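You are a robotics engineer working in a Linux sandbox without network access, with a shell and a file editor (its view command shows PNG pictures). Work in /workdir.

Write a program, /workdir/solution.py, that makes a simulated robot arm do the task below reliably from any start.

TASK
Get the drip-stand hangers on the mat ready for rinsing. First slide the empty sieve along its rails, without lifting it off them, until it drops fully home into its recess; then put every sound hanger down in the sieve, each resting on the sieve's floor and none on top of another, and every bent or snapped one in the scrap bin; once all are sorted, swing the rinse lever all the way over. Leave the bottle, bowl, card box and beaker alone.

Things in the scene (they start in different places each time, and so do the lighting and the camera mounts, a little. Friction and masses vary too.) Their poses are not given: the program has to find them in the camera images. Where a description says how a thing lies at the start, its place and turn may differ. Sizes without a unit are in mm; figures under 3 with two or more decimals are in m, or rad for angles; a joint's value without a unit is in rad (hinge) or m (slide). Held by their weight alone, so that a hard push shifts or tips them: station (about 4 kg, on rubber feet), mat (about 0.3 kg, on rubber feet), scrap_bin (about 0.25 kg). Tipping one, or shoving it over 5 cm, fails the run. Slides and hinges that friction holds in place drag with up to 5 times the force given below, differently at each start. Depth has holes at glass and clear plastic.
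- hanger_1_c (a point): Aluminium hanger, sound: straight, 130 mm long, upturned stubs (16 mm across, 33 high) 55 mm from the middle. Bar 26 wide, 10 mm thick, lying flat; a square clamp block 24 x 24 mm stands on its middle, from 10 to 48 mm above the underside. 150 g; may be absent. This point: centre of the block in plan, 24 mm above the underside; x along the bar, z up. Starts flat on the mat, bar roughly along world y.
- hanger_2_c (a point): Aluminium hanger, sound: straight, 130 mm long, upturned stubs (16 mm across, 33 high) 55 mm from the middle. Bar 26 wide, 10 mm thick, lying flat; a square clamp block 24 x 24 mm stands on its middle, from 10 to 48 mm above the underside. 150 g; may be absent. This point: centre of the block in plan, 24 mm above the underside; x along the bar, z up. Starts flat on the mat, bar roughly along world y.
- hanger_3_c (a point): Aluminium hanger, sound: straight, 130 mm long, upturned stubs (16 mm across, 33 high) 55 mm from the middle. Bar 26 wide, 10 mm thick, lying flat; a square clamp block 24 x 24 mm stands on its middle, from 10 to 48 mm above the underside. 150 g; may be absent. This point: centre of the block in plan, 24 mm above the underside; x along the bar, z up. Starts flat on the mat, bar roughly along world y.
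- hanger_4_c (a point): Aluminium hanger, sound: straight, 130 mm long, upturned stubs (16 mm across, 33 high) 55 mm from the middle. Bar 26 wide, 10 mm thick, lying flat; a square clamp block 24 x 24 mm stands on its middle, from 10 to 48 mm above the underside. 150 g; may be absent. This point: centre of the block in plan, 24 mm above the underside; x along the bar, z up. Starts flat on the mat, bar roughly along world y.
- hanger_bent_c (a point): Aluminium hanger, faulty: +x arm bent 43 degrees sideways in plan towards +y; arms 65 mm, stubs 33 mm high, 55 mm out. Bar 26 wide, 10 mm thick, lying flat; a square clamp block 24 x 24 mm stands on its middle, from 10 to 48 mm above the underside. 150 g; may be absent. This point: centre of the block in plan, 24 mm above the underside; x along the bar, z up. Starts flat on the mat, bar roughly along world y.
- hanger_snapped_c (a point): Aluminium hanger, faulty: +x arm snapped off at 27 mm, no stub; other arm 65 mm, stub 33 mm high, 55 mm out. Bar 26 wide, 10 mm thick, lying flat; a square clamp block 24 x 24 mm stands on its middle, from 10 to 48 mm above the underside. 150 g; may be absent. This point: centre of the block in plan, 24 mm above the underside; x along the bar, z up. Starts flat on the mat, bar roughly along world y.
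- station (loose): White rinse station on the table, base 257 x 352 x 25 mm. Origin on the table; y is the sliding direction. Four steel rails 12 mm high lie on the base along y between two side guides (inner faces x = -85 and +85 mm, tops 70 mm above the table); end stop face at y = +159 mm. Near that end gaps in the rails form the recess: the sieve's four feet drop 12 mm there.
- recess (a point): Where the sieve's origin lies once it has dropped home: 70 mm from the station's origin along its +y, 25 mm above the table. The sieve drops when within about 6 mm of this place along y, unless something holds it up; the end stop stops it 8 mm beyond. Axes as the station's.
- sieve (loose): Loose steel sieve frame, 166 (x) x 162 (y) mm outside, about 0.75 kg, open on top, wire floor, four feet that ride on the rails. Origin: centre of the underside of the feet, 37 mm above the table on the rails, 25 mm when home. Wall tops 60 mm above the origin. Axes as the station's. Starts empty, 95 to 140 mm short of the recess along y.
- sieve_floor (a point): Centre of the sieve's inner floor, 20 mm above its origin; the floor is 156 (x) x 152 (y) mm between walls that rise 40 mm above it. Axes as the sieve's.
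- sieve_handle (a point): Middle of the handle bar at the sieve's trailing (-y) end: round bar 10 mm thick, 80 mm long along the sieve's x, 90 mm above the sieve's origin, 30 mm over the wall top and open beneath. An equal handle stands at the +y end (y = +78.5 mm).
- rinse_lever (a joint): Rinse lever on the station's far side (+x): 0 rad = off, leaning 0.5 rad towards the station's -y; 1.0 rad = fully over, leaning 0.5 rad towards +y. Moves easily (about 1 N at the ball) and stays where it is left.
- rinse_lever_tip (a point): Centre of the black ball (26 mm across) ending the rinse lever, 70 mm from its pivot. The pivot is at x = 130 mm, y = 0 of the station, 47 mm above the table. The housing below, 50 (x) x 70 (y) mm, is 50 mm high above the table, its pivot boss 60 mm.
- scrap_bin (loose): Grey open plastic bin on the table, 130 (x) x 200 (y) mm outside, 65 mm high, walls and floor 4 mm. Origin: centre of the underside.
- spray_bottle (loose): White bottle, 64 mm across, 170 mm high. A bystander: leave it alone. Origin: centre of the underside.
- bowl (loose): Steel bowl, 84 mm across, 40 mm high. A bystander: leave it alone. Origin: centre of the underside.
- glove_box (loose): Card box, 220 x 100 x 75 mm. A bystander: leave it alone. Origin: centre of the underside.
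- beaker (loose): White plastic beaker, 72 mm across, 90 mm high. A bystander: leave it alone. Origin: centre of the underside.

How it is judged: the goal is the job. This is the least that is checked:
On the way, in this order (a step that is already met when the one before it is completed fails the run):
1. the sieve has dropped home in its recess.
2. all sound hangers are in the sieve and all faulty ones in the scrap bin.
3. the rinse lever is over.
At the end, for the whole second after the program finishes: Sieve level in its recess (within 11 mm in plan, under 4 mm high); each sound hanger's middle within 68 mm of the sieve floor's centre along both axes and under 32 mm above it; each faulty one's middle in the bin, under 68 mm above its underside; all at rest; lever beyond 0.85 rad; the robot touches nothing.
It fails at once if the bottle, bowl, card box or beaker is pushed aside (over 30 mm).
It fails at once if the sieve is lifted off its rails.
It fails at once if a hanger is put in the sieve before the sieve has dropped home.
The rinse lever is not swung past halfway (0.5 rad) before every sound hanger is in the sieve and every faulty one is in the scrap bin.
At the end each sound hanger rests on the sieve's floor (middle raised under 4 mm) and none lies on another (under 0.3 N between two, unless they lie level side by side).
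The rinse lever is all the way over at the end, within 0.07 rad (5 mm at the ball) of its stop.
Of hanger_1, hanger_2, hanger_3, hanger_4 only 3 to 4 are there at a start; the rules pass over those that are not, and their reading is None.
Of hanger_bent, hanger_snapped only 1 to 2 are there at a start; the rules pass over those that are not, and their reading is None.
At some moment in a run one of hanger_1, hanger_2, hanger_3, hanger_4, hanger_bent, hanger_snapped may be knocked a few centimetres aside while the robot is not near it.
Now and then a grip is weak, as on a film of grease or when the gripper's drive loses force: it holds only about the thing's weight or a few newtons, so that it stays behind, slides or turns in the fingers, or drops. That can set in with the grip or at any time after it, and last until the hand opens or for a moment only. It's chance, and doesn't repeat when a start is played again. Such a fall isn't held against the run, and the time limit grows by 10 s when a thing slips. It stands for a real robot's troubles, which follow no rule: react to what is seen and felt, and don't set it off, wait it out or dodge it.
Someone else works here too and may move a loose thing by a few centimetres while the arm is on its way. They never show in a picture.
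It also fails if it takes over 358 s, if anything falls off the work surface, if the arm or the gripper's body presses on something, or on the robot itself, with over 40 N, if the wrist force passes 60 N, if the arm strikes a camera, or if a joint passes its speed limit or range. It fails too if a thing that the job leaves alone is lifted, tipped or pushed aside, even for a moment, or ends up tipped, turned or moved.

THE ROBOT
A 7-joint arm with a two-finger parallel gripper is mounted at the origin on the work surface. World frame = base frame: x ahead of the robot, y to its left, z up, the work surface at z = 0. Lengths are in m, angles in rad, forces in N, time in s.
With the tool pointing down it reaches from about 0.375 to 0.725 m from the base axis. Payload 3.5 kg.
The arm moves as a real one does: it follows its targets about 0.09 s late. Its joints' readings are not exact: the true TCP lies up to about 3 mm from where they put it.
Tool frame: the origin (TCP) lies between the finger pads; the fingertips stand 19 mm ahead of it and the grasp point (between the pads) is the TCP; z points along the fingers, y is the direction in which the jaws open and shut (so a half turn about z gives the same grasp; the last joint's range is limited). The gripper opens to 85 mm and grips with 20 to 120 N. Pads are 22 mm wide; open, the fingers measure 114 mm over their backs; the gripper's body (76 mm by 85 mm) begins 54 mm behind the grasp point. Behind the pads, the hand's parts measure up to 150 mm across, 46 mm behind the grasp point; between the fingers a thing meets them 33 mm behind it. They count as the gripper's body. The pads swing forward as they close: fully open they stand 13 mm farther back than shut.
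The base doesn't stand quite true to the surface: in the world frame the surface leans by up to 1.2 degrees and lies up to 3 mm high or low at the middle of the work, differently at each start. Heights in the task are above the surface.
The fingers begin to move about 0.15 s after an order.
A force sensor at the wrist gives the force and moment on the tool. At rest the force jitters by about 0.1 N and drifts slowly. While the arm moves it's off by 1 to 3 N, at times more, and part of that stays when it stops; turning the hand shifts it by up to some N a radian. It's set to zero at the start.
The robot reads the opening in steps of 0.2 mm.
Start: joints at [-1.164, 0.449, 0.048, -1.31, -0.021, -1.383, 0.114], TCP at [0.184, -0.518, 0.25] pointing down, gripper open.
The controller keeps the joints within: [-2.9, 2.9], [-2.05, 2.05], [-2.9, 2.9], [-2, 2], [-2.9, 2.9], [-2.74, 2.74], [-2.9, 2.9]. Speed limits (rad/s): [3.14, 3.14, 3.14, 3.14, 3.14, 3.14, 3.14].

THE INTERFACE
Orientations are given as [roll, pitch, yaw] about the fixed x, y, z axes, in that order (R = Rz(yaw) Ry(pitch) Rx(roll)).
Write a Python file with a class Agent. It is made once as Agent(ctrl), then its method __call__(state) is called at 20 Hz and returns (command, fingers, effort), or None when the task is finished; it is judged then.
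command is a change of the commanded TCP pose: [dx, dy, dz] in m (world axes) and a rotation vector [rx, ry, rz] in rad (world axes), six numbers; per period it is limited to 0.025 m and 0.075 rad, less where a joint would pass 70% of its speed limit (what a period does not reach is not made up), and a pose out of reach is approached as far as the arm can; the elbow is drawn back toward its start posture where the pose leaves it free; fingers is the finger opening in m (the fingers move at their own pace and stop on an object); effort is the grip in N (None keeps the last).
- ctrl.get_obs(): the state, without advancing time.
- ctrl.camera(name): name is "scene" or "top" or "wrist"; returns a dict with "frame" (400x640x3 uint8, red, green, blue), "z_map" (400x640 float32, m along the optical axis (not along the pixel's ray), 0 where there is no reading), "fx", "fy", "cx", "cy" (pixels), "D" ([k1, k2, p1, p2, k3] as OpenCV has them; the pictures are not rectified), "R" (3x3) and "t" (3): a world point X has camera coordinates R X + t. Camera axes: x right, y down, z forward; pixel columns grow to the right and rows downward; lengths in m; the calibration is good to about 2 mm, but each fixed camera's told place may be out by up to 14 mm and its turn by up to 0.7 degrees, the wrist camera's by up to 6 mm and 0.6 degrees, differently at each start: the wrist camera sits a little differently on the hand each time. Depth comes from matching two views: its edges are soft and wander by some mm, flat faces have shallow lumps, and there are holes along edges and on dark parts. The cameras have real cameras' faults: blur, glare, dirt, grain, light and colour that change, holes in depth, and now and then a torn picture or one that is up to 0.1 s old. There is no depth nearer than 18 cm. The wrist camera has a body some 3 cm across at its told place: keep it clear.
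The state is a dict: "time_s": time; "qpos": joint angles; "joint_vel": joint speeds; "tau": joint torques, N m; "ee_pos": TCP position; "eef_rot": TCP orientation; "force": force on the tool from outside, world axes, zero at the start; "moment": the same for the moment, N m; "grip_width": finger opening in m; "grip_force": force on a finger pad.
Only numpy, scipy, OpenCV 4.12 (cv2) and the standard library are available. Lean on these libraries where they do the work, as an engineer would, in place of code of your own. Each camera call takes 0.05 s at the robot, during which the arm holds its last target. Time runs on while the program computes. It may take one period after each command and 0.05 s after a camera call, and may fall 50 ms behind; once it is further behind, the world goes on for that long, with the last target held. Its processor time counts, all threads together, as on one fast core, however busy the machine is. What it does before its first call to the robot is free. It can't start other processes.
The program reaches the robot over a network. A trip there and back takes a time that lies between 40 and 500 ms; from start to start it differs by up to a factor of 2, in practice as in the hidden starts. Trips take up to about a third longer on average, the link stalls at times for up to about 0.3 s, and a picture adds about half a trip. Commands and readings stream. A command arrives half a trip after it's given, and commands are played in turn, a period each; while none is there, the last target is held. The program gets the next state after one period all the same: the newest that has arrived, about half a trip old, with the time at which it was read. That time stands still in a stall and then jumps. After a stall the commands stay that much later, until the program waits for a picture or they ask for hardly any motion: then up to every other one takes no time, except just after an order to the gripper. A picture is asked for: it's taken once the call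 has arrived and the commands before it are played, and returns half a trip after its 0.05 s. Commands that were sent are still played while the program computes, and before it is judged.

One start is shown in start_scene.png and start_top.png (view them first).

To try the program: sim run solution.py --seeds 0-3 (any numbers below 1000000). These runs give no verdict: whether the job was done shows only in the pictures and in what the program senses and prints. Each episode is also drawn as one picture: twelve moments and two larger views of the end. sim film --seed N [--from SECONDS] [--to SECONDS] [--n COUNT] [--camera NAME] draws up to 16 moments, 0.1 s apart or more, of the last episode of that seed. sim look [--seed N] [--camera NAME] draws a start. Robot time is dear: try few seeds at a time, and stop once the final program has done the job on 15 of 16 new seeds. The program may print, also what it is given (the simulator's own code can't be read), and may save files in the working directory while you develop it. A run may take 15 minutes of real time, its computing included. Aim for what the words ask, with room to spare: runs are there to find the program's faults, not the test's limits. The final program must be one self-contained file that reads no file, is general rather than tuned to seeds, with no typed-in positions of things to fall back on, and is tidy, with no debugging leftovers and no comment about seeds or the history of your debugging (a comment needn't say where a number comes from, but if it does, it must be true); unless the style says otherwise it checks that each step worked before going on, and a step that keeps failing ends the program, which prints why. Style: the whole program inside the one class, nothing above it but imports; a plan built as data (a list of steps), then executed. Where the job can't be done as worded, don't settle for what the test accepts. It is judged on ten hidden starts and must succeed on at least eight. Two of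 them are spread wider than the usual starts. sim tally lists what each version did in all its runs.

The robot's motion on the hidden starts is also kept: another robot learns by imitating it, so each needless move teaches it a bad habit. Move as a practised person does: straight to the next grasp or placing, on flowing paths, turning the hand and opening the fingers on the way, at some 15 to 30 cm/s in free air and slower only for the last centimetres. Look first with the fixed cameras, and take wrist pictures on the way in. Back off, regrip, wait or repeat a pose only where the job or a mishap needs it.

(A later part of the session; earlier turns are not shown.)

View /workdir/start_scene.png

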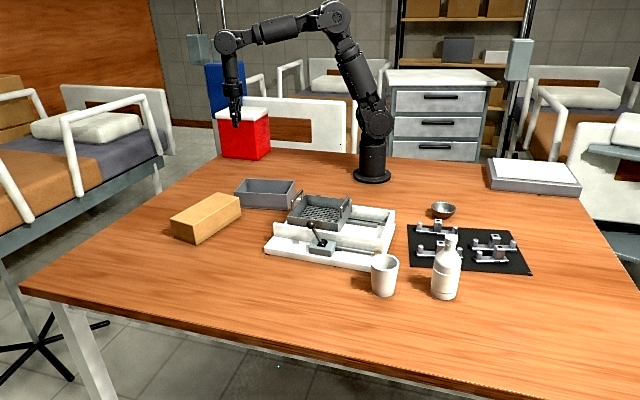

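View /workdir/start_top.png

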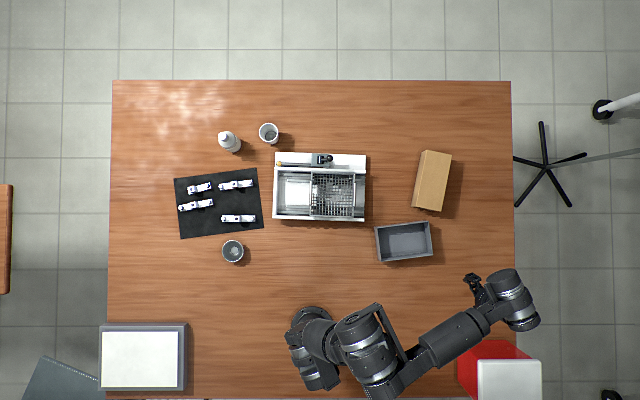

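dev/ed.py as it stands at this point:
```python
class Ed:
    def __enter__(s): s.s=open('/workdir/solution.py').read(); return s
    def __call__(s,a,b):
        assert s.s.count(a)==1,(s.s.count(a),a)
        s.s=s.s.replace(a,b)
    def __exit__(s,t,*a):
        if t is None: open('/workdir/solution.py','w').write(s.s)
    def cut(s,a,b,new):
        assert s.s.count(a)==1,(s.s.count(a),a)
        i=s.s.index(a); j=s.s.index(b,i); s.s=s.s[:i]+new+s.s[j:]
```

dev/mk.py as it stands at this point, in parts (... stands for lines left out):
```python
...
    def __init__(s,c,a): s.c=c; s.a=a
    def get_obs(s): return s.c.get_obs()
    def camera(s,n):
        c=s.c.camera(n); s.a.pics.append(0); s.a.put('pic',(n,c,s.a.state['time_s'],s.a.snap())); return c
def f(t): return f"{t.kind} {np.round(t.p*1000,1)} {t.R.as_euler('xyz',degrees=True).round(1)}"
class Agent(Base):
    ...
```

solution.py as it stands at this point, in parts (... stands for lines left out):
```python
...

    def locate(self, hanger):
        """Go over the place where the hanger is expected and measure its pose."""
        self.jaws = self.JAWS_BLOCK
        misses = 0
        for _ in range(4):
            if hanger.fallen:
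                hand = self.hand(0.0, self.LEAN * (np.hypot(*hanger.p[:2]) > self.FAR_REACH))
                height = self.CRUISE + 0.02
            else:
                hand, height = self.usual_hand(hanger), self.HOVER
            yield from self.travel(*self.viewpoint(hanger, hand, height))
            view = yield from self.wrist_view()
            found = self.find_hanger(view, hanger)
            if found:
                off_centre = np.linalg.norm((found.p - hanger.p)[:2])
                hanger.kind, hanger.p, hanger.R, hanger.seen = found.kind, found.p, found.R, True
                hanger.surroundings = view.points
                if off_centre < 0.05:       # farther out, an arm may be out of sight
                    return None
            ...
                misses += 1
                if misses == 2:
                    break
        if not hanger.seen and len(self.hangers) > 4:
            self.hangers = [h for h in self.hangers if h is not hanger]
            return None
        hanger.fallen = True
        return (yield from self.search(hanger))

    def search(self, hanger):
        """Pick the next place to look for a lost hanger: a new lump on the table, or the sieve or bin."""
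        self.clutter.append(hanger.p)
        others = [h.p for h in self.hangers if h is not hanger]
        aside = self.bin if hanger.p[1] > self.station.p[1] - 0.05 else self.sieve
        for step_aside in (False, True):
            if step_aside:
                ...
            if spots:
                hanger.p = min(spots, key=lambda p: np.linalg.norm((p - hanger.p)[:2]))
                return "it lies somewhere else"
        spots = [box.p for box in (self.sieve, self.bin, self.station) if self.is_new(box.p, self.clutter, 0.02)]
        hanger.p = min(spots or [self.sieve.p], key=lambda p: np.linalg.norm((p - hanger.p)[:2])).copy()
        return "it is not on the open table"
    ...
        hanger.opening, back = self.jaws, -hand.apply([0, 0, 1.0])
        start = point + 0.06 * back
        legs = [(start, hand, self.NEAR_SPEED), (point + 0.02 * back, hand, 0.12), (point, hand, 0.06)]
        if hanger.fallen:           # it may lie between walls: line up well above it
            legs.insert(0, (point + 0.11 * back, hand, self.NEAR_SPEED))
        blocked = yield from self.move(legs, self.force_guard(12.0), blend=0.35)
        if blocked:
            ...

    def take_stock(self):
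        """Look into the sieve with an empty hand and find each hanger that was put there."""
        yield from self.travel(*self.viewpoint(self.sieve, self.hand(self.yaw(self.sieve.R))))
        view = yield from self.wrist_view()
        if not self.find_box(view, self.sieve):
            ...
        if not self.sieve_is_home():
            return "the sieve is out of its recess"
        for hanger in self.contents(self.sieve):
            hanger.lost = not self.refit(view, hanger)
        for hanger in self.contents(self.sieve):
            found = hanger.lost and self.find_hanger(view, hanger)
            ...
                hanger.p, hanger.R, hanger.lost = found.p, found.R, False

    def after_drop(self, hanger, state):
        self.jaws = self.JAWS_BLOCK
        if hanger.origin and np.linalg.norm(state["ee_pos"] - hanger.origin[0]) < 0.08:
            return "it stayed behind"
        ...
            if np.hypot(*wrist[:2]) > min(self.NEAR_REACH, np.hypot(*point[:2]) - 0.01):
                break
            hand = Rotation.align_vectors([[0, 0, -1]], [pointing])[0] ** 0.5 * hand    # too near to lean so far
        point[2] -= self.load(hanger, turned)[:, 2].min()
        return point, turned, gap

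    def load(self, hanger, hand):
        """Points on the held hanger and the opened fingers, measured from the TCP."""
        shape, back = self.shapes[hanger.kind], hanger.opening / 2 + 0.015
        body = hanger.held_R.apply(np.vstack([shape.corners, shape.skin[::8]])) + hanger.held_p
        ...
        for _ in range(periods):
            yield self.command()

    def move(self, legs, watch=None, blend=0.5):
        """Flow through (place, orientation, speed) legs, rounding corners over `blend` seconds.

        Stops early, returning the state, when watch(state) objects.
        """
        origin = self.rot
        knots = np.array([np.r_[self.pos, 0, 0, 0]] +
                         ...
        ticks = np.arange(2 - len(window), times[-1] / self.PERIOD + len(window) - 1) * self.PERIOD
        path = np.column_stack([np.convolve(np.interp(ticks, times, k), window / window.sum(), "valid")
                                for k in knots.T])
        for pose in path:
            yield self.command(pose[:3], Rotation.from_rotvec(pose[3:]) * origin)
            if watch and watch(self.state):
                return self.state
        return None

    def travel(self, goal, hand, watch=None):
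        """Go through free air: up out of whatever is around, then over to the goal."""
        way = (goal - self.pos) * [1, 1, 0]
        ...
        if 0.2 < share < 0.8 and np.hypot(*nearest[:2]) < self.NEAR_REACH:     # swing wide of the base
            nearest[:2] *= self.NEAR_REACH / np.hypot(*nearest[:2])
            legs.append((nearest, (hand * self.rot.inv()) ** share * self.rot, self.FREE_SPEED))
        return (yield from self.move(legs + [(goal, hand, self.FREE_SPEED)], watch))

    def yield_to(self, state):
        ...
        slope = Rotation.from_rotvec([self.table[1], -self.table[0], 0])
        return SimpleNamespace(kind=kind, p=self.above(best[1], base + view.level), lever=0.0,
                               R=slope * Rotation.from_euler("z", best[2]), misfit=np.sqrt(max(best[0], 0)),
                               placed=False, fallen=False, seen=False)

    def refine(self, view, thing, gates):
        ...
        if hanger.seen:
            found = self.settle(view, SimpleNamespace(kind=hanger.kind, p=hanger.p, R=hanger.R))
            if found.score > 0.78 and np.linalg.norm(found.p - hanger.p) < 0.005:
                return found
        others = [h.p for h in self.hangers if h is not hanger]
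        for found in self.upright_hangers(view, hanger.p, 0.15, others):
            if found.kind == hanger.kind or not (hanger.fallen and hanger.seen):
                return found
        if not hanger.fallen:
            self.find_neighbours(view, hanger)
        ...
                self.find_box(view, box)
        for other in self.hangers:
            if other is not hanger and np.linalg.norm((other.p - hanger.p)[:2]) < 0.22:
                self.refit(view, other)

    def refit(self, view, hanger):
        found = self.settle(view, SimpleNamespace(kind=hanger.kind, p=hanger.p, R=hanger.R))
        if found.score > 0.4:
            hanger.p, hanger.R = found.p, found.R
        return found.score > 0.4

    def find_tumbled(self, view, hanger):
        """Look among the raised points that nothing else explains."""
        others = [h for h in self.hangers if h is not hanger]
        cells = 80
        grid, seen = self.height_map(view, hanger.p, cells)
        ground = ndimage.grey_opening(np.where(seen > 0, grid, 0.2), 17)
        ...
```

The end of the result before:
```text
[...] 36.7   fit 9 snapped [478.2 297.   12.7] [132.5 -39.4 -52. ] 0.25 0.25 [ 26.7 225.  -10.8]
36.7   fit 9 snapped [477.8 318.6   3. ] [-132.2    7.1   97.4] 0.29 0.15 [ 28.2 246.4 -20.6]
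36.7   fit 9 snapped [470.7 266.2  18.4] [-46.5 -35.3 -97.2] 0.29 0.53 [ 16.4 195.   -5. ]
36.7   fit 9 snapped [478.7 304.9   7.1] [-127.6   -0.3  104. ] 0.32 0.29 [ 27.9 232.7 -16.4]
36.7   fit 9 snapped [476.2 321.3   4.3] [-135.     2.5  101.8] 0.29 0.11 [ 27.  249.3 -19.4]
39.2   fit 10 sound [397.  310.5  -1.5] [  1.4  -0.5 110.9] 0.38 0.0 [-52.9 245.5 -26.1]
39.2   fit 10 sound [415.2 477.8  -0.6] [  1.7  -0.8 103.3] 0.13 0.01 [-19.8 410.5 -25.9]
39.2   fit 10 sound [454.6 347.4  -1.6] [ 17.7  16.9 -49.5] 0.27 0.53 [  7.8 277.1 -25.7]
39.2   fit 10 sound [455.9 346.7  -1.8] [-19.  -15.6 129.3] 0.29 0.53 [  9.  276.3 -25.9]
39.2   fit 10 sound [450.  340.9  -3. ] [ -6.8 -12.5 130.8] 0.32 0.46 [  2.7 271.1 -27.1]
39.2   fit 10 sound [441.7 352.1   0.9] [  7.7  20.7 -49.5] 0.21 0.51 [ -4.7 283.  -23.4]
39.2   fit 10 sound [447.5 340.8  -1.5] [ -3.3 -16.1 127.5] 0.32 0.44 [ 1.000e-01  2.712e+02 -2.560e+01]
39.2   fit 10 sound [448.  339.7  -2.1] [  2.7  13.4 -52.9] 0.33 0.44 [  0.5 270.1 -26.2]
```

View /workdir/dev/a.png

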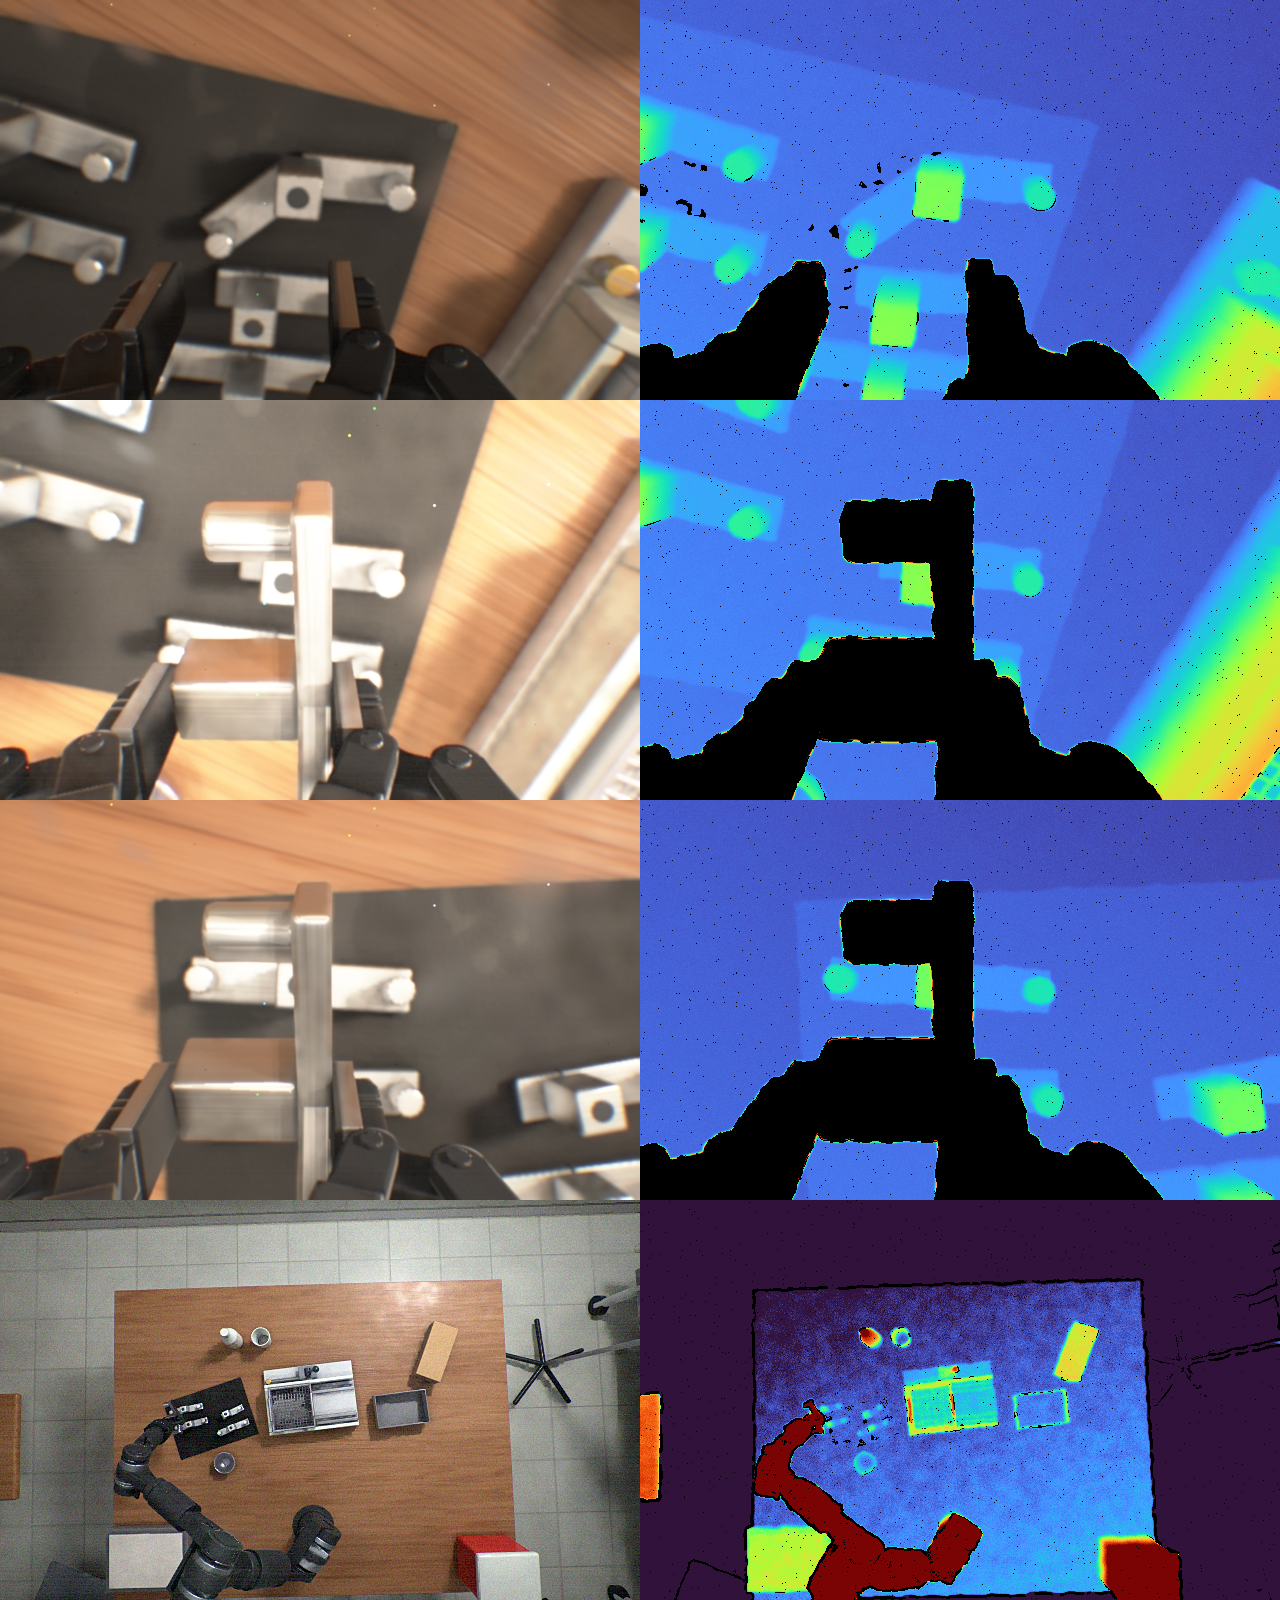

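```bash
cd /workdir/dev; python3 - <<'E'
from ed import *
with Ed() as rep:
  rep('''        self.jaws = self.JAWS_BLOCK
        misses = 0
''','''        misses = 0
''')
  rep("yield from self.travel(*self.viewpoint(hanger, hand, height))","yield from self.travel(*self.viewpoint(hanger, hand, height), jaws=self.JAWS_BLOCK)")
  rep("yield from self.travel(*self.viewpoint(self.sieve, self.hand(self.yaw(self.sieve.R))))","yield from self.travel(*self.viewpoint(self.sieve, self.hand(self.yaw(self.sieve.R))), jaws=self.JAWS_BLOCK)")
  rep("def travel(self, goal, hand, watch=None):","def travel(self, goal, hand, watch=None, jaws=None):")
  rep("self.FREE_SPEED)], watch))","self.FREE_SPEED)], watch, jaws=jaws))")
  rep("def move(self, legs, watch=None, blend=0.5):","def move(self, legs, watch=None, blend=0.5, jaws=None):")
  rep('''        Stops early, returning the state, when watch(state) objects.
''','''        Stops early, returning the state, when watch(state) objects. The opening
        changes to `jaws` once the fingers are above everything.
''')
  rep('''        for pose in path:
''','''        for pose in path:
            if jaws and pose[2] > self.above(pose, self.HOVER - 0.01)[2]:
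                self.jaws = jaws
''')
  rep('''        self.jaws = self.JAWS_BLOCK
        if hanger.origin and''','''        self.jaws = hanger.opening
        if hanger.origin and''')
  rep('''        if not hanger.seen and len(self.hangers) > 4:
            self.hangers = [h for h in self.hangers if h is not hanger]
            return None
''','')
  rep('''        spots = [box.p for box in''','''        if not hanger.seen:
            print("What the top camera took for a hanger is none")
            self.hangers = [h for h in self.hangers if h is not hanger]
            return None
        spots = [box.p for box in''')
  rep('''        point[2] -= self.load(hanger, turned)[:, 2].min()
''','''        point[2] -= self.load(hanger, turned)[:, 2].min()
        walls = self.to_world(box, self.shapes[box.kind].skin)
        while not self.is_clear(turned.inv().apply(walls - point), hanger.opening + 0.006):
            point[2] += 0.004       # an awkward grip has to let go from higher up
''')
  rep('''                self.refit(view, other)
''','''                other.lost = self.refit(view, other).refuted > 0.25
''')
  rep("hanger.lost = not self.refit(view, hanger)","hanger.lost = self.refit(view, hanger).score < 0.4")
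  rep('''    def refit(self, view, hanger):
''','''    def refit(self, view, hanger):
        """Fit a hanger where it is believed to be, and keep the result if it is good."""
''')
  rep("        return found.score > 0.4\n","        return found\n")
  rep('''        others = [h.p for h in self.hangers if h is not hanger]
        for found in''','''        others = [h.p for h in self.hangers if h is not hanger and not h.lost]
        for found in''')
  rep("        others = [h for h in self.hangers if h is not hanger]\n        cells","        others = [h for h in self.hangers if h is not hanger and not h.lost]\n        cells")
  rep("fallen=False, seen=False)","fallen=False, seen=False, lost=False)")
  rep("hanger.kind, hanger.p, hanger.R, hanger.seen = found.kind, found.p, found.R, True\n                hanger.surroundings = view.points","hanger.kind, hanger.p, hanger.R = found.kind, found.p, found.R\n                hanger.seen, hanger.lost, hanger.surroundings = True, False, view.points")
  rep('''        if hanger.fallen:
            self.find_neighbours(view, hanger)
        if hanger.seen:''','''        if hanger.fallen:
            self.find_neighbours(view, hanger)
        if hanger.seen:''')
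s=open('mk.py').read().replace("s.a.put('pic',(n,c,","len(s.a.pics)<27 and s.a.put('pic',(n,c,");open('mk.py','w').write(s)
E
cat ../solution.py
```

```text
from itertools import product
from types import SimpleNamespace

import cv2
import numpy as np
from scipy import ndimage, optimize, signal
from scipy.spatial.transform import Rotation


class Agent:
    """Slides the sieve home, sorts the hangers and swings the rinse lever.

    The top camera gives the layout, from which a list of steps is built. Each
    step finds its thing again with the wrist camera on the way in, by fitting
    a box model to the depth picture. Hangers are gripped by the block with the
    jaws along the bar, so the fingers stay inside the hanger's own outline and
    four hangers fit side by side in the sieve.

    A step is a generator of commands. It returns None when it has checked its
    result, or else the reason why it has to be tried again.
    """

    PERIOD = 0.05
    FREE_SPEED, NEAR_SPEED, TOUCH_SPEED, TURN_SPEED = 0.27, 0.16, 0.035, 0.9
    CRUISE, HOVER = 0.195, 0.16            # TCP heights above the table
    NEAR_REACH, FAR_REACH = 0.39, 0.68     # outside these radii the hand leans
    LEAN, HAND_LENGTH = 0.3, 0.3
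    GRIP_FORCE = 20.0
    JAWS_BLOCK, JAWS_HANDLE, JAWS_BALL = 0.046, 0.030, 0.042
    BAR_WIDTH = 0.026
    # Ways to grip a hanger, the best first: its axis between the jaws, its width there, the point gripped.
    GRIPS = ((0, 0.024, (0, 0, 0.035)), (0, 0.024, (0, 0, 0.044)), (1, 0.024, (0, 0, 0.035)),
             (2, 0.048, (0, 0, 0.024)), (1, 0.026, (0, 0, 0.005)), (1, 0.026, (-0.03, 0, 0.005)),
             (2, 0.010, (-0.03, 0, 0.005)), (2, 0.010, (0.03, 0, 0.005)))
    TIP = 0.019                            # fingertips ahead of the TCP
    CAMERA = np.array([0.080, 0.0165, -0.123])   # wrist camera in the tool frame
    HALO = 2.5                             # pixels by which holes in depth overhang a near thing
    CELL = 0.004                           # height map cell
    STRIP, LEAST_GAP = 0.002, 0.0035       # strips of the sieve's floor; least room beside a hanger
    KINDS = ("sound", "bent", "snapped")
    RECESS = np.array([0.0, 0.070, 0.025])
    HANDLE = np.array([0.0, -0.0785, 0.090])
    PIVOT, LEVER_ARM, BALL_RADIUS = np.array([0.130, 0.0, 0.047]), 0.070, 0.013
    INSIDE = {"sieve": (0.078, 0.076, 0.020), "bin": (0.061, 0.096, 0.004)}  # half x, half y, floor

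    def __init__(self, ctrl):
        self.ctrl = ctrl
        self.shapes = self.build_shapes()
        self.rays = {}
        self.mount_error = np.zeros(3)     # wrist camera: true minus told place, camera axes
        self.top_shift = np.zeros(3)       # from the top camera's frame to the arm's
        self.station = self.sieve = self.bin = self.table = self.tall = None
        self.hangers, self.clutter = [], []
        self.taken = np.zeros(round(2 * self.INSIDE["sieve"][0] / self.STRIP), bool)
        self.repairs, self.failure = 0, None
        self.plan = [self.step("calibrate the wrist camera", self.calibrate),
                     self.step("survey the table", self.survey)]
        self.state = ctrl.get_obs()
        self.pos = np.array(self.state["ee_pos"])
        self.rot = Rotation.from_euler("xyz", self.state["eef_rot"])
        self.jaws, self.held_width = 0.085, 0.0
        self.commands = self.execute()

    def __call__(self, state):
        self.state = state
        return next(self.commands, None)

    # ------------------------------------------------------------------ plan

    @staticmethod
    def step(name, action, *args, tries=4):
        return SimpleNamespace(name=name, action=action, args=args, tries=tries)

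    def sorting_steps(self, hangers):
        """Scrap goes first, while the sieve is empty; then sound ones, far to near, like the lanes."""
        order = sorted(hangers, key=lambda h: (h.kind == "sound", -h.p[0] - self.usual_hand(h).apply([0, 0, 1])[0]))
        return [self.step("sort a hanger", self.sort, h, tries=7) for h in order] + [
            self.step("inspect the sorting", self.inspect)]

    def repair(self, steps):
        """Put extra steps at the head of the plan, unless that has been needed too often."""
        self.repairs += 1
        if self.repairs > 8:
            return self.abandon("hangers keep turning up out of place")
        self.plan[:0] = steps

    def abandon(self, reason):
        self.failure = reason
        return reason

    def execute(self):
        while self.plan:
            step = self.plan.pop(0)
            for _ in range(step.tries):
                trouble = yield from step.action(*step.args)
                if trouble is None or self.failure:
                    break
                print(f"{self.state['time_s']:.1f} s, {step.name}: {trouble}")
            if trouble:
                print(f"Giving up: could not {step.name}: {trouble}")
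                return
        print("Sieve home, hangers sorted, lever over.")

    # ----------------------------------------------------------------- steps

    def calibrate(self):
        """Find the wrist camera's true place from the open fingers' outline.

        The fingers are too near to have depth, so they show as two large holes.
        """
        yield self.command()
        cam = self.ctrl.camera("wrist")
        holes, _ = ndimage.label(ndimage.binary_opening(cam["z_map"] == 0, iterations=3))
        focal, centre = np.array([cam["fx"], cam["fy"]]), np.array([cam["cx"], cam["cy"]])
        opening = self.state["grip_width"]
        told, seen = [], []
        for side in (-1, 1):
            corner = self.pos + self.rot.apply([0.009, side * opening / 2, self.TIP - 0.013])
            told.append(cam["R"] @ corner + cam["t"])
            u, v = (told[-1][:2] / told[-1][2] * focal + centre).astype(int)
            around = holes[v:v + 80, u - 25 + 25 * side:u + 25 + 25 * side]
            if not around.any():
                return "a finger is not in the picture"
            finger = holes == np.bincount(around[around > 0]).argmax()
            top = np.argmax(finger.sum(axis=1) > 12)
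            rows = finger[top + 4:top + 24]
            edge = rows.argmax(axis=1) if side > 0 else rows.shape[1] - 1 - rows[:, ::-1].argmax(axis=1)
            seen.append((np.array([np.mean(edge) + side * self.HALO, top + self.HALO + 7]) - centre) / focal)
        told, seen = np.array(told), np.array(seen)
        fit = optimize.least_squares(
            lambda e: ((told - e)[:, :2] - seen * (told - e)[:, 2:]).ravel(), np.zeros(3))
        if np.linalg.norm(fit.x) > 0.012 or np.abs(fit.fun).max() > 0.0015:
            return "the fingers' outline is unclear"
        self.mount_error = fit.x

    def survey(self):
        """Find everything from above and lay out the rest of the plan."""
        yield self.command()
        view = self.top_view()
        middle = np.array([0.55, 0.0])
        self.station = self.match(view, "station", middle, np.array([0.2, 0.4]), np.radians(np.arange(-36, 37, 3)))
        self.sieve = self.match(view, "sieve", self.station.p, 0.09, [self.yaw(self.station.R)], 0.037)
        self.bin = self.match(view, "bin", middle, np.array([0.32, 0.58]), np.radians(np.arange(-48, 49, 4)))
        if max(self.station.misfit, self.bin.misfit) > 0.019 or self.sieve.misfit > 0.03:
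            return "the station, the sieve or the bin is not to be seen"
        self.hangers = self.loose_hangers(view)
        if not self.hangers:
            return "no hangers are to be seen"
        self.clutter = [p for p in self.lumps(view) if self.is_new(p, [h.p for h in self.hangers], 0.075)]
        self.top_station = self.station.p.copy()
        tall = view.points[(view.heights > 0.08) & (view.heights < 0.2)]
        self.tall = tall[self.on_open_table(tall) & (np.hypot(*tall[:, :2].T) > 0.3)
                         & (np.hypot(*(tall - self.pos)[:, :2].T) > 0.2)]
        self.plan += [self.step("slide the sieve home", self.slide_sieve),
                      *self.sorting_steps(self.hangers),
                      self.step("swing the rinse lever", self.swing_lever)]

    def slide_sieve(self):
        """Push the trailing handle with the jaws loose round it, so the sieve is free to drop."""
        self.jaws = self.JAWS_HANDLE
        hand = self.hand(self.yaw(self.sieve.R))
        yield from self.travel(self.above(self.to_world(self.sieve, self.HANDLE + [0, 0.012, 0]),
                                          self.CRUISE + 0.015), hand)
        if not self.find_station((yield from self.wrist_view())):
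            return "the station is not where it was"
        if self.top_station is not None:
            self.adopt_arm_frame()
        if not self.sieve_is_home():
            hand = self.hand(self.yaw(self.sieve.R))
            along, up = self.station.R.apply([0, 1, 0]), np.array([0, 0, 1.0])
            start = self.to_world(self.sieve, self.HANDLE - [0, 0, 0.006])
            way = self.RECESS[1] + 0.002 - self.to_local(self.station, self.sieve.p)[1]
            end = start + along * (way + self.JAWS_HANDLE / 2 - 0.005)
            blocked = yield from self.move(
                [(start + 0.045 * up, hand, self.NEAR_SPEED), (start, hand, 0.07),
                 (start + 0.014 * along, hand, 0.04), (end - 0.015 * along, hand, 0.08),
                 (end, hand, 0.025)], self.force_guard(22.0), blend=0.3)
            if blocked:
                yield from self.yield_to(blocked)
            self.sieve.p = self.sieve.p + along * ((self.pos - start) @ along - 0.01)
            yield from self.open_jaws(self.JAWS_BLOCK)
            yield from self.travel(*self.viewpoint(self.sieve, hand))
            if not self.find_station((yield from self.wrist_view())):
                return "the sieve is not to be seen after the push"
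        return None if self.sieve_is_home() else "the sieve has not dropped into its recess"

    def sort(self, hanger):
        """Take one hanger, wherever it lies, to the sieve or the bin."""
        trouble = yield from self.locate(hanger)
        if trouble or not hanger.seen:
            return trouble
        if self.rests_in_place(hanger):
            taken = self.taken | self.strips_under(hanger)
            if hanger.kind != "sound" or self.share_out(taken, self.widths_to_come(hanger))[0] > self.LEAST_GAP:
                hanger.placed, self.taken = True, taken
                return None
        trouble = yield from self.pick(hanger)
        return trouble or (yield from self.place(hanger))

    def make_room(self):
        """Plan to lay afresh the hanger in the sieve that is most in the way."""
        trouble = yield from self.take_stock()
        if trouble:
            return trouble
        worst = max(self.contents(self.sieve), key=lambda h: self.share_out(
            self.taken & ~self.strips_under(h), [self.BAR_WIDTH, *self.widths_to_come(h)])[0])
        worst.placed, worst.fallen = False, True
        return self.repair([self.step("sort a hanger", self.sort, worst, tries=7)])

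    def inspect(self):
        """Check the sieve from close by and the table from above; plan more sorting if need be."""
        trouble = yield from self.take_stock()
        if trouble:
            return trouble
        redo = [h for h in self.contents(self.sieve) if h.lost or not self.rests_in_place(h)]
        for hanger in redo:
            hanger.placed, hanger.fallen = False, True
        strays = self.loose_hangers(self.top_view())
        self.hangers += strays
        if redo or strays:
            print(f"{len(redo)} hanger(s) lie badly in the sieve, {len(strays)} left on the table")
            return self.repair(self.sorting_steps(redo + strays))

    def swing_lever(self):
        """Push the ball along its arc with the jaws loose round it, up to the stop."""
        self.jaws = self.JAWS_BALL
        start = self.to_world(self.station, self.ball(0.0))
        hand = self.hand(self.yaw(self.station.R), self.LEAN * (np.hypot(*start[:2]) > self.FAR_REACH))
        along, up = self.station.R.apply([0, 1, 0]), np.array([0, 0, 1.0])
        play = self.JAWS_BALL / 2 - self.BALL_RADIUS
        begin = self.station.lever
        start = self.to_world(self.station, self.ball(begin)) + 0.003 * up
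        arc = [(self.to_world(self.station, self.ball(a)) + 0.003 * up + play * along, hand,
                0.07 if a < 0.9 else 0.03) for a in np.linspace(begin, 1.0, 8)]
        blocked = yield from self.move(
            [(self.above(start, self.CRUISE - 0.015), hand, self.FREE_SPEED),
             (start + 0.03 * up, hand, self.NEAR_SPEED), (start, hand, 0.06), *arc,
             (arc[-1][0] + 0.003 * along, hand, 0.015)], self.force_guard(25.0), blend=0.3)
        if blocked:
            yield from self.yield_to(blocked)
        yield from self.open_jaws(self.JAWS_BALL + 0.016)
        yield from self.move([(self.pos - hand.apply([0, 0, 0.105]), hand, 0.2)])
        for _ in range(3):
            view = yield from self.wrist_view()
            self.station.p, self.station.R = self.refine(view, self.station, (0.006, 0.003))
            angle = self.lever_angle(view)
            if angle is not None:
                self.station.lever = angle
                return None if angle > 0.95 else f"the lever stands at {angle:.2f} rad"
        return "the lever's ball is not to be seen"

    # -------------------------------------------------------- hanger handling

    def locate(self, hanger):
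        """Go over the place where the hanger is expected and measure its pose."""
        misses = 0
        for _ in range(4):
            if hanger.fallen:
                hand = self.hand(0.0, self.LEAN * (np.hypot(*hanger.p[:2]) > self.FAR_REACH))
                height = self.CRUISE + 0.02
            else:
                hand, height = self.usual_hand(hanger), self.HOVER
            yield from self.travel(*self.viewpoint(hanger, hand, height), jaws=self.JAWS_BLOCK)
            view = yield from self.wrist_view()
            found = self.find_hanger(view, hanger)
            if found:
                off_centre = np.linalg.norm((found.p - hanger.p)[:2])
                hanger.kind, hanger.p, hanger.R = found.kind, found.p, found.R
                hanger.seen, hanger.lost, hanger.surroundings = True, False, view.points
                if off_centre < 0.05:       # farther out, an arm may be out of sight
                    return None
            else:
                misses += 1
                if misses == 2:
                    break
        hanger.fallen = True
        return (yield from self.search(hanger))

    def search(self, hanger):
        """Pick the next place to look for a lost hanger: a new lump on the table, or the sieve or bin."""
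        self.clutter.append(hanger.p)
        others = [h.p for h in self.hangers if h is not hanger]
        aside = self.bin if hanger.p[1] > self.station.p[1] - 0.05 else self.sieve
        for step_aside in (False, True):
            if step_aside:
                yield from self.travel(*self.viewpoint(aside, self.hand(0.0)))
            yield from self.hold(3)
            spots = [p for p in self.lumps(self.top_view())
< truncated lines 289-956 >
...(points) // most + 1]

    @staticmethod
    def project(view, points):
        """Pixels and camera coordinates of world points."""
        cam = view.cam
        local = points @ cam["R"].T + view.t
        return local[:, :2] / local[:, 2:] * [cam["fx"], cam["fy"]] + [cam["cx"], cam["cy"]], local

    def evidence(self, view, thing):
        """Shares of the thing's facing surface that the wrist picture confirms and that it sees through."""
        shape = self.shapes[thing.kind]
        pixels, local = self.project(view, self.to_world(thing, shape.skin))
        normals = shape.normals @ (view.cam["R"] @ thing.R.as_matrix()).T
        facing = np.sum(local * normals, axis=1) < -0.35 * np.linalg.norm(local, axis=1)
        depth = ndimage.map_coordinates(view.cam["z_map"], pixels[facing, ::-1].T, order=0)
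        beyond, count = (depth - local[facing, 2])[depth > 0], max(facing.sum(), 1)
        return np.sum(np.abs(beyond) < 0.004) / count, np.sum(beyond > 0.005) / count

    def settle(self, view, thing, gates=(0.009, 0.004)):
        """Refine a guess in place and rate it; 1 is a thing fully seen and matched."""
        thing.p, thing.R = self.refine(view, thing, gates)
        thing.confirmed, thing.refuted = self.evidence(view, thing)
        thing.score = thing.confirmed - 2 * thing.refuted
        return thing

    def follow(self, view, box, bases=(0.0,)):
        """Find the sieve or the bin at its last pose or near it; what lies in it moves with it."""
        found = self.settle(view, SimpleNamespace(kind=box.kind, p=box.p, R=box.R), (0.005, 0.003))
        if found.confirmed < 0.2 or found.refuted > 0.1 * found.confirmed:
            yaws = self.yaw(box.R) + np.radians(np.arange(-16, 17, 4))
            for reach, base in product((0.032, 0.072), bases):
                guess = self.match(view, box.kind, box.p, reach, yaws, base)
                found = max(found, self.settle(view, guess), key=lambda f: f.score)
                if found.confirmed > 0.2 and found.refuted < 0.1 * found.confirmed:
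                    break
        if found.confirmed < 0.15 or found.refuted > 0.25 * found.confirmed:
            return False
        turn = Rotation.from_euler("z", self.yaw(found.R) - self.yaw(box.R))
        for hanger in self.contents(box):
            hanger.p, hanger.R = found.p + turn.apply(hanger.p - box.p), turn * hanger.R
        box.p, box.R = found.p, found.R
        return True

    def find_station(self, view):
        """Find the sieve, then the station beneath it by trying places along the rails."""
        last = self.to_local(self.station, self.sieve.p)
        if not self.follow(view, self.sieve, (0.025, 0.037) if last[1] > 0.04 else (0.037,)):
            return False
        level = Rotation.from_euler("z", self.yaw(self.sieve.R) - self.yaw(self.station.R)) * self.station.R
        self.station.p = self.sieve.p - level.apply(last)
        guesses = [SimpleNamespace(kind="station", R=level, p=self.sieve.p - level.apply([0, y, z]))
                   for y in last[1] + np.arange(-0.048, 0.049, 0.004)
                   for z in ((0.025, 0.031, 0.037) if abs(y - self.RECESS[1]) < 0.012 else (0.037,))]
        found = self.settle(view, max(guesses, key=lambda g: np.dot(self.evidence(view, g), [1, -2])),
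                            (0.006, 0.005, 0.003))
        if found.confirmed < 0.05 or found.refuted > 0.15 * found.confirmed:
            return False
        self.station.p, self.station.R = found.p, found.R
        return True

    def find_box(self, view, box):
        """Find the bin, or the sieve and which strips of its floor are seen to be taken or free."""
        if box is self.bin:
            return self.follow(view, box)
        if not self.find_station(view):
            return False
        half_x, half_y, floor = self.INSIDE["sieve"]
        x, y, z = (self.to_local(box, view.points) - [0, 0, floor]).T
        cells = dict(bins=(len(self.taken), 10), range=((-half_x, half_x), (0.006 - half_y, half_y - 0.006)))
        raised = (z > 0.006) & (np.abs(x) < half_x - 0.004)
        hidden = (np.histogram2d(x, y, **cells)[0] > 0).mean(axis=1) < 0.65
        covered = np.histogram2d(x[raised], y[raised], **cells)[0].sum(axis=1) > 10
        self.taken = ndimage.binary_opening(self.taken & hidden | covered, np.ones(3))
        return True

    def sag(self, view, hanger):
        """How far the held hanger has slid toward the fingertips, from the outline of its far side."""
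        body = hanger.held_R.apply(self.shapes[hanger.kind].corners) + hanger.held_p
        stem = self.project(view, self.pos + self.rot.apply(body[:8]))[0]
        top = int(stem[:, 1].min()) - 50
        close = (view.cam["z_map"][top:top + 76] < 0.2).astype(np.uint8)
        close = cv2.erode(cv2.morphologyEx(close, cv2.MORPH_OPEN, np.ones((7, 7))), np.ones((3, 3)))

        def mismatch(shift):
            pixels = self.project(view, self.pos + self.rot.apply(body + shift))[0] - [0, top]
            drawn = np.zeros_like(close)
            for part in np.rint(16 * pixels).astype(np.int32).reshape(-1, 8, 2):
                cv2.fillConvexPoly(drawn, cv2.convexHull(part), 1, shift=4)
            return np.count_nonzero(drawn != close)
        shift = np.zeros(3)
        for step, slides, offsets in ((0.002, range(-1, 15), range(-6, 7)), (0.0007, range(-3, 4), range(-4, 5))):
            shift = min((shift + step * np.array([x / 2, 0, z]) for z in slides for x in offsets), key=mismatch)
        return max(shift[2] - 0.001, 0.0)

    def adopt_arm_frame(self):
        """Carry what the top camera found over to where the wrist camera puts the station."""
        self.top_shift = (self.station.p - self.top_station) * [1, 1, 0]
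        self.table[2] += self.station.p[2] - self.above(self.station.p, 0)[2]
        self.top_station = None
        self.tall = self.tall + self.top_shift
        self.clutter = [p + self.top_shift for p in self.clutter]
        for thing in (self.bin, *self.hangers):
            thing.p = self.above(thing.p + self.top_shift, 0)

    def on_open_table(self, points):
        free = np.ones(len(points), bool)
        for thing in (self.station, self.bin):
            corners, local = self.shapes[thing.kind].corners[:, :2], self.to_local(thing, points)[:, :2]
            free &= ((local < corners.min(axis=0) - 0.03) | (local > corners.max(axis=0) + 0.03)).any(axis=1)
        return free

    def guess_hangers(self, view, spot, base):
        """The best coarse pose of each kind of hanger standing at the spot."""
        return [self.match(view, kind, spot, 0.004, np.radians(np.arange(0, 180 if kind == "sound" else 360, 8)),
                           base) for kind in self.KINDS]

    @staticmethod
    def is_new(spot, known, radius):
        return all(np.linalg.norm((spot - p)[:2]) > radius for p in known)

    def lumps(self, view):
        """Tops of hanger-high, compact things that the top camera sees on the open table."""
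        middle, cells = np.array([0.55, 0.0]), 170
        grid, seen = self.height_map(view, middle, cells)
        smooth = self.smoothed(grid, seen, 1.5)
        peaks = (smooth == ndimage.maximum_filter(smooth, 9)) & (smooth > 0.016) & (smooth < 0.065) \
            & (smooth - ndimage.grey_opening(smooth, 15) > 0.012) & (ndimage.uniform_filter(seen, 11) > 0.5) \
            & (ndimage.maximum_filter(grid, 13) < 0.09)
        spots = np.array([self.above(middle + (cell - cells) * self.CELL, smooth[tuple(cell)])
                          for cell in np.argwhere(peaks)]).reshape(-1, 3)
        return spots[self.on_open_table(spots) & (np.abs(np.hypot(*spots[:, :2].T) - 0.59) < 0.29)]

    def loose_hangers(self, view):
        """Hangers standing on the open table, from the top camera."""
        guesses = [min(self.guess_hangers(view, spot, 0.0), key=lambda g: g.misfit) for spot in self.lumps(view)
                   if spot[2] > self.above(spot, 0.036)[2] and self.is_new(spot, self.clutter, 0.02)]
        return [g for g in guesses if g.misfit < 0.0135]

    def upright_hangers(self, view, near, reach, known=()):
        """Yield the hangers standing in a wrist picture, nearest first, found by their blocks."""
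        cells = int(reach / self.CELL) + 10
        grid, _ = self.height_map(view, near, cells)
        grid = ndimage.grey_closing(grid, 2)
        tops = cv2.morphologyEx(grid, cv2.MORPH_OPEN, cv2.getStructuringElement(cv2.MORPH_ELLIPSE, (5, 5)))
        labels, count = ndimage.label((tops - ndimage.grey_opening(grid, 11) > 0.024) & (tops > 0.042))
        index = np.arange(1, count + 1)
        spots = [(near[:2] + (np.array(cell) - cells) * self.CELL, top) for cell, top in zip(
            ndimage.center_of_mass(labels > 0, labels, index), ndimage.maximum(tops, labels, index))]
        for spot, top in sorted(spots, key=lambda s: np.linalg.norm(s[0] - near[:2])):
            distance = np.linalg.norm(spot - near[:2])
            if distance > reach or not self.is_new(np.r_[spot, 0], known, min(distance, 0.025)):
                continue
            guesses = self.guess_hangers(view, spot, top - 0.048)
            least = min(g.misfit for g in guesses)
            fits = [self.settle(view, g) for g in guesses if g.misfit < min(1.25 * least, 0.02)]
            best = max(fits, key=lambda f: f.score * len(self.shapes[f.kind].skin), default=None)
            if best and best.score > 0.48:
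                yield best

    def find_hanger(self, view, hanger):
        """The hanger where it last was, else the nearest standing one that is no other, else a tumbled one."""
        if hanger.fallen:
            self.find_neighbours(view, hanger)
        if hanger.seen:
            found = self.settle(view, SimpleNamespace(kind=hanger.kind, p=hanger.p, R=hanger.R))
            if found.score > 0.78 and np.linalg.norm(found.p - hanger.p) < 0.005:
                return found
        others = [h.p for h in self.hangers if h is not hanger and not h.lost]
        for found in self.upright_hangers(view, hanger.p, 0.15, others):
            if found.kind == hanger.kind or not (hanger.fallen and hanger.seen):
                return found
        if not hanger.fallen:
            self.find_neighbours(view, hanger)
        return self.find_tumbled(view, hanger)

    def find_neighbours(self, view, hanger):
        for box in (self.sieve, self.bin):
            if np.linalg.norm((hanger.p - box.p)[:2]) < 0.1:
                self.find_box(view, box)
        for other in self.hangers:
            if other is not hanger and np.linalg.norm((other.p - hanger.p)[:2]) < 0.22:
                other.lost = self.refit(view, other).refuted > 0.25

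    def refit(self, view, hanger):
        """Fit a hanger where it is believed to be, and keep the result if it is good."""
        found = self.settle(view, SimpleNamespace(kind=hanger.kind, p=hanger.p, R=hanger.R))
        if found.score > 0.4:
            hanger.p, hanger.R = found.p, found.R
        return found

    def find_tumbled(self, view, hanger):
        """Look among the raised points that nothing else explains."""
        others = [h for h in self.hangers if h is not hanger and not h.lost]
        cells = 80
        grid, seen = self.height_map(view, hanger.p, cells)
        ground = ndimage.grey_opening(np.where(seen > 0, grid, 0.2), 17)
        cell = np.clip(np.rint((view.points[:, :2] - hanger.p[:2]) / self.CELL).astype(int) + cells, 0, 2 * cells)
        points = view.points[(view.heights > ground[tuple(cell.T)] + 0.005) & (view.heights < 0.17)]
        for thing in (self.station, self.sieve, self.bin, *others):
            points = points[self.distance(self.shapes[thing.kind], self.to_local(thing, points)) > 0.005]
        x, y, z = np.abs(self.to_local(self.sieve, points)).T
        under_floor = (x < 0.085) & (y < 0.085) & (z < 0.025)
        handle_posts = (np.abs(x - 0.04) < 0.009) & (np.abs(y - 0.0785) < 0.008) & (z < 0.095)
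        points = points[~under_floor & ~handle_posts]
        if len(points) < 100:
            return None
        cell = ((points - points.min(axis=0))[:, :2] / self.CELL).astype(int)
        filled = np.zeros(cell.max(axis=0) + 1, bool)
        filled[tuple(cell.T)] = True
        labels = ndimage.label(ndimage.binary_dilation(filled, iterations=2))[0][tuple(cell.T)]
        fits = [self.fit_tumbled(view, hanger.kind, points[labels == k])
                for k in np.flatnonzero(np.bincount(labels) > 150)]
        return max((f for f in fits if f and f.score > 0.45), default=None,
                   key=lambda f: f.score - np.linalg.norm((f.p - hanger.p)[:2]))

    def fit_tumbled(self, view, kind, cluster):
        """Lay the hanger's long axis along the cluster's, try every roll and refine the best."""
        shape = self.shapes[kind]
        cluster = self.thinned(cluster, 120)
        middle, own_middle = cluster.mean(axis=0), shape.skin.mean(axis=0)
        axis, own_axis = (np.linalg.svd(c - c.mean(axis=0), full_matrices=False)[2][0]
                          for c in (cluster, shape.skin))
        if np.ptp(cluster @ axis) > 0.17:
            return None
        shifts = np.array([a * axis + [x, y, z] for a, x, y, z in product(
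            (-0.016, 0, 0.016), (-0.005, 0.005), (-0.005, 0.005), (-0.012, -0.004))])
        guesses = []
        for sign, roll in product((-1, 1), np.radians(np.arange(0, 360, 20))):
            R = Rotation.from_rotvec(roll * axis) * Rotation.align_vectors([sign * axis], [own_axis])[0]
            places = middle + shifts - R.apply(own_middle)
            local = (cluster - places[:, None]).reshape(-1, 3) @ R.as_matrix()
            costs = np.minimum(np.abs(self.distance(shape, local)), 0.012).reshape(len(places), -1).mean(axis=1)
            guesses.append(SimpleNamespace(kind=kind, p=places[costs.argmin()], R=R, cost=costs.min()))
        fits = [self.settle(view, g, (0.014, 0.01, 0.004)) for g in sorted(guesses, key=lambda g: g.cost)[:6]]
        best = max(fits, key=lambda f: f.score)
        fits += [self.settle(view, SimpleNamespace(kind=kind, p=self.to_world(best, [shift, 0, 0]), R=best.R))
                 for shift in (-0.014, 0.014)]
        for fit in fits:
            fit.score *= np.mean(np.abs(self.distance(shape, self.to_local(fit, cluster))) < 0.004)
        return max(fits, key=lambda f: f.score)

    def lever_angle(self, view):
        local = self.to_local(self.station, view.points)
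        radius = np.linalg.norm(local - self.PIVOT, axis=1)
        cap = local[(np.abs(local[:, 0] - self.PIVOT[0]) < 0.02) & (np.abs(radius - 0.077) < 0.012)
                    & (local[:, 2] > 0.1)]
        if len(cap) < 30:
            return None
        centre = optimize.least_squares(
            lambda c: np.linalg.norm(cap - c, axis=1) - self.BALL_RADIUS,
            np.median(cap, axis=0) - [0, 0, 0.01], loss="soft_l1", f_scale=0.001, gtol=None).x
        return 0.5 + np.arcsin(np.clip(centre[1] / self.LEVER_ARM, -1, 1))
```

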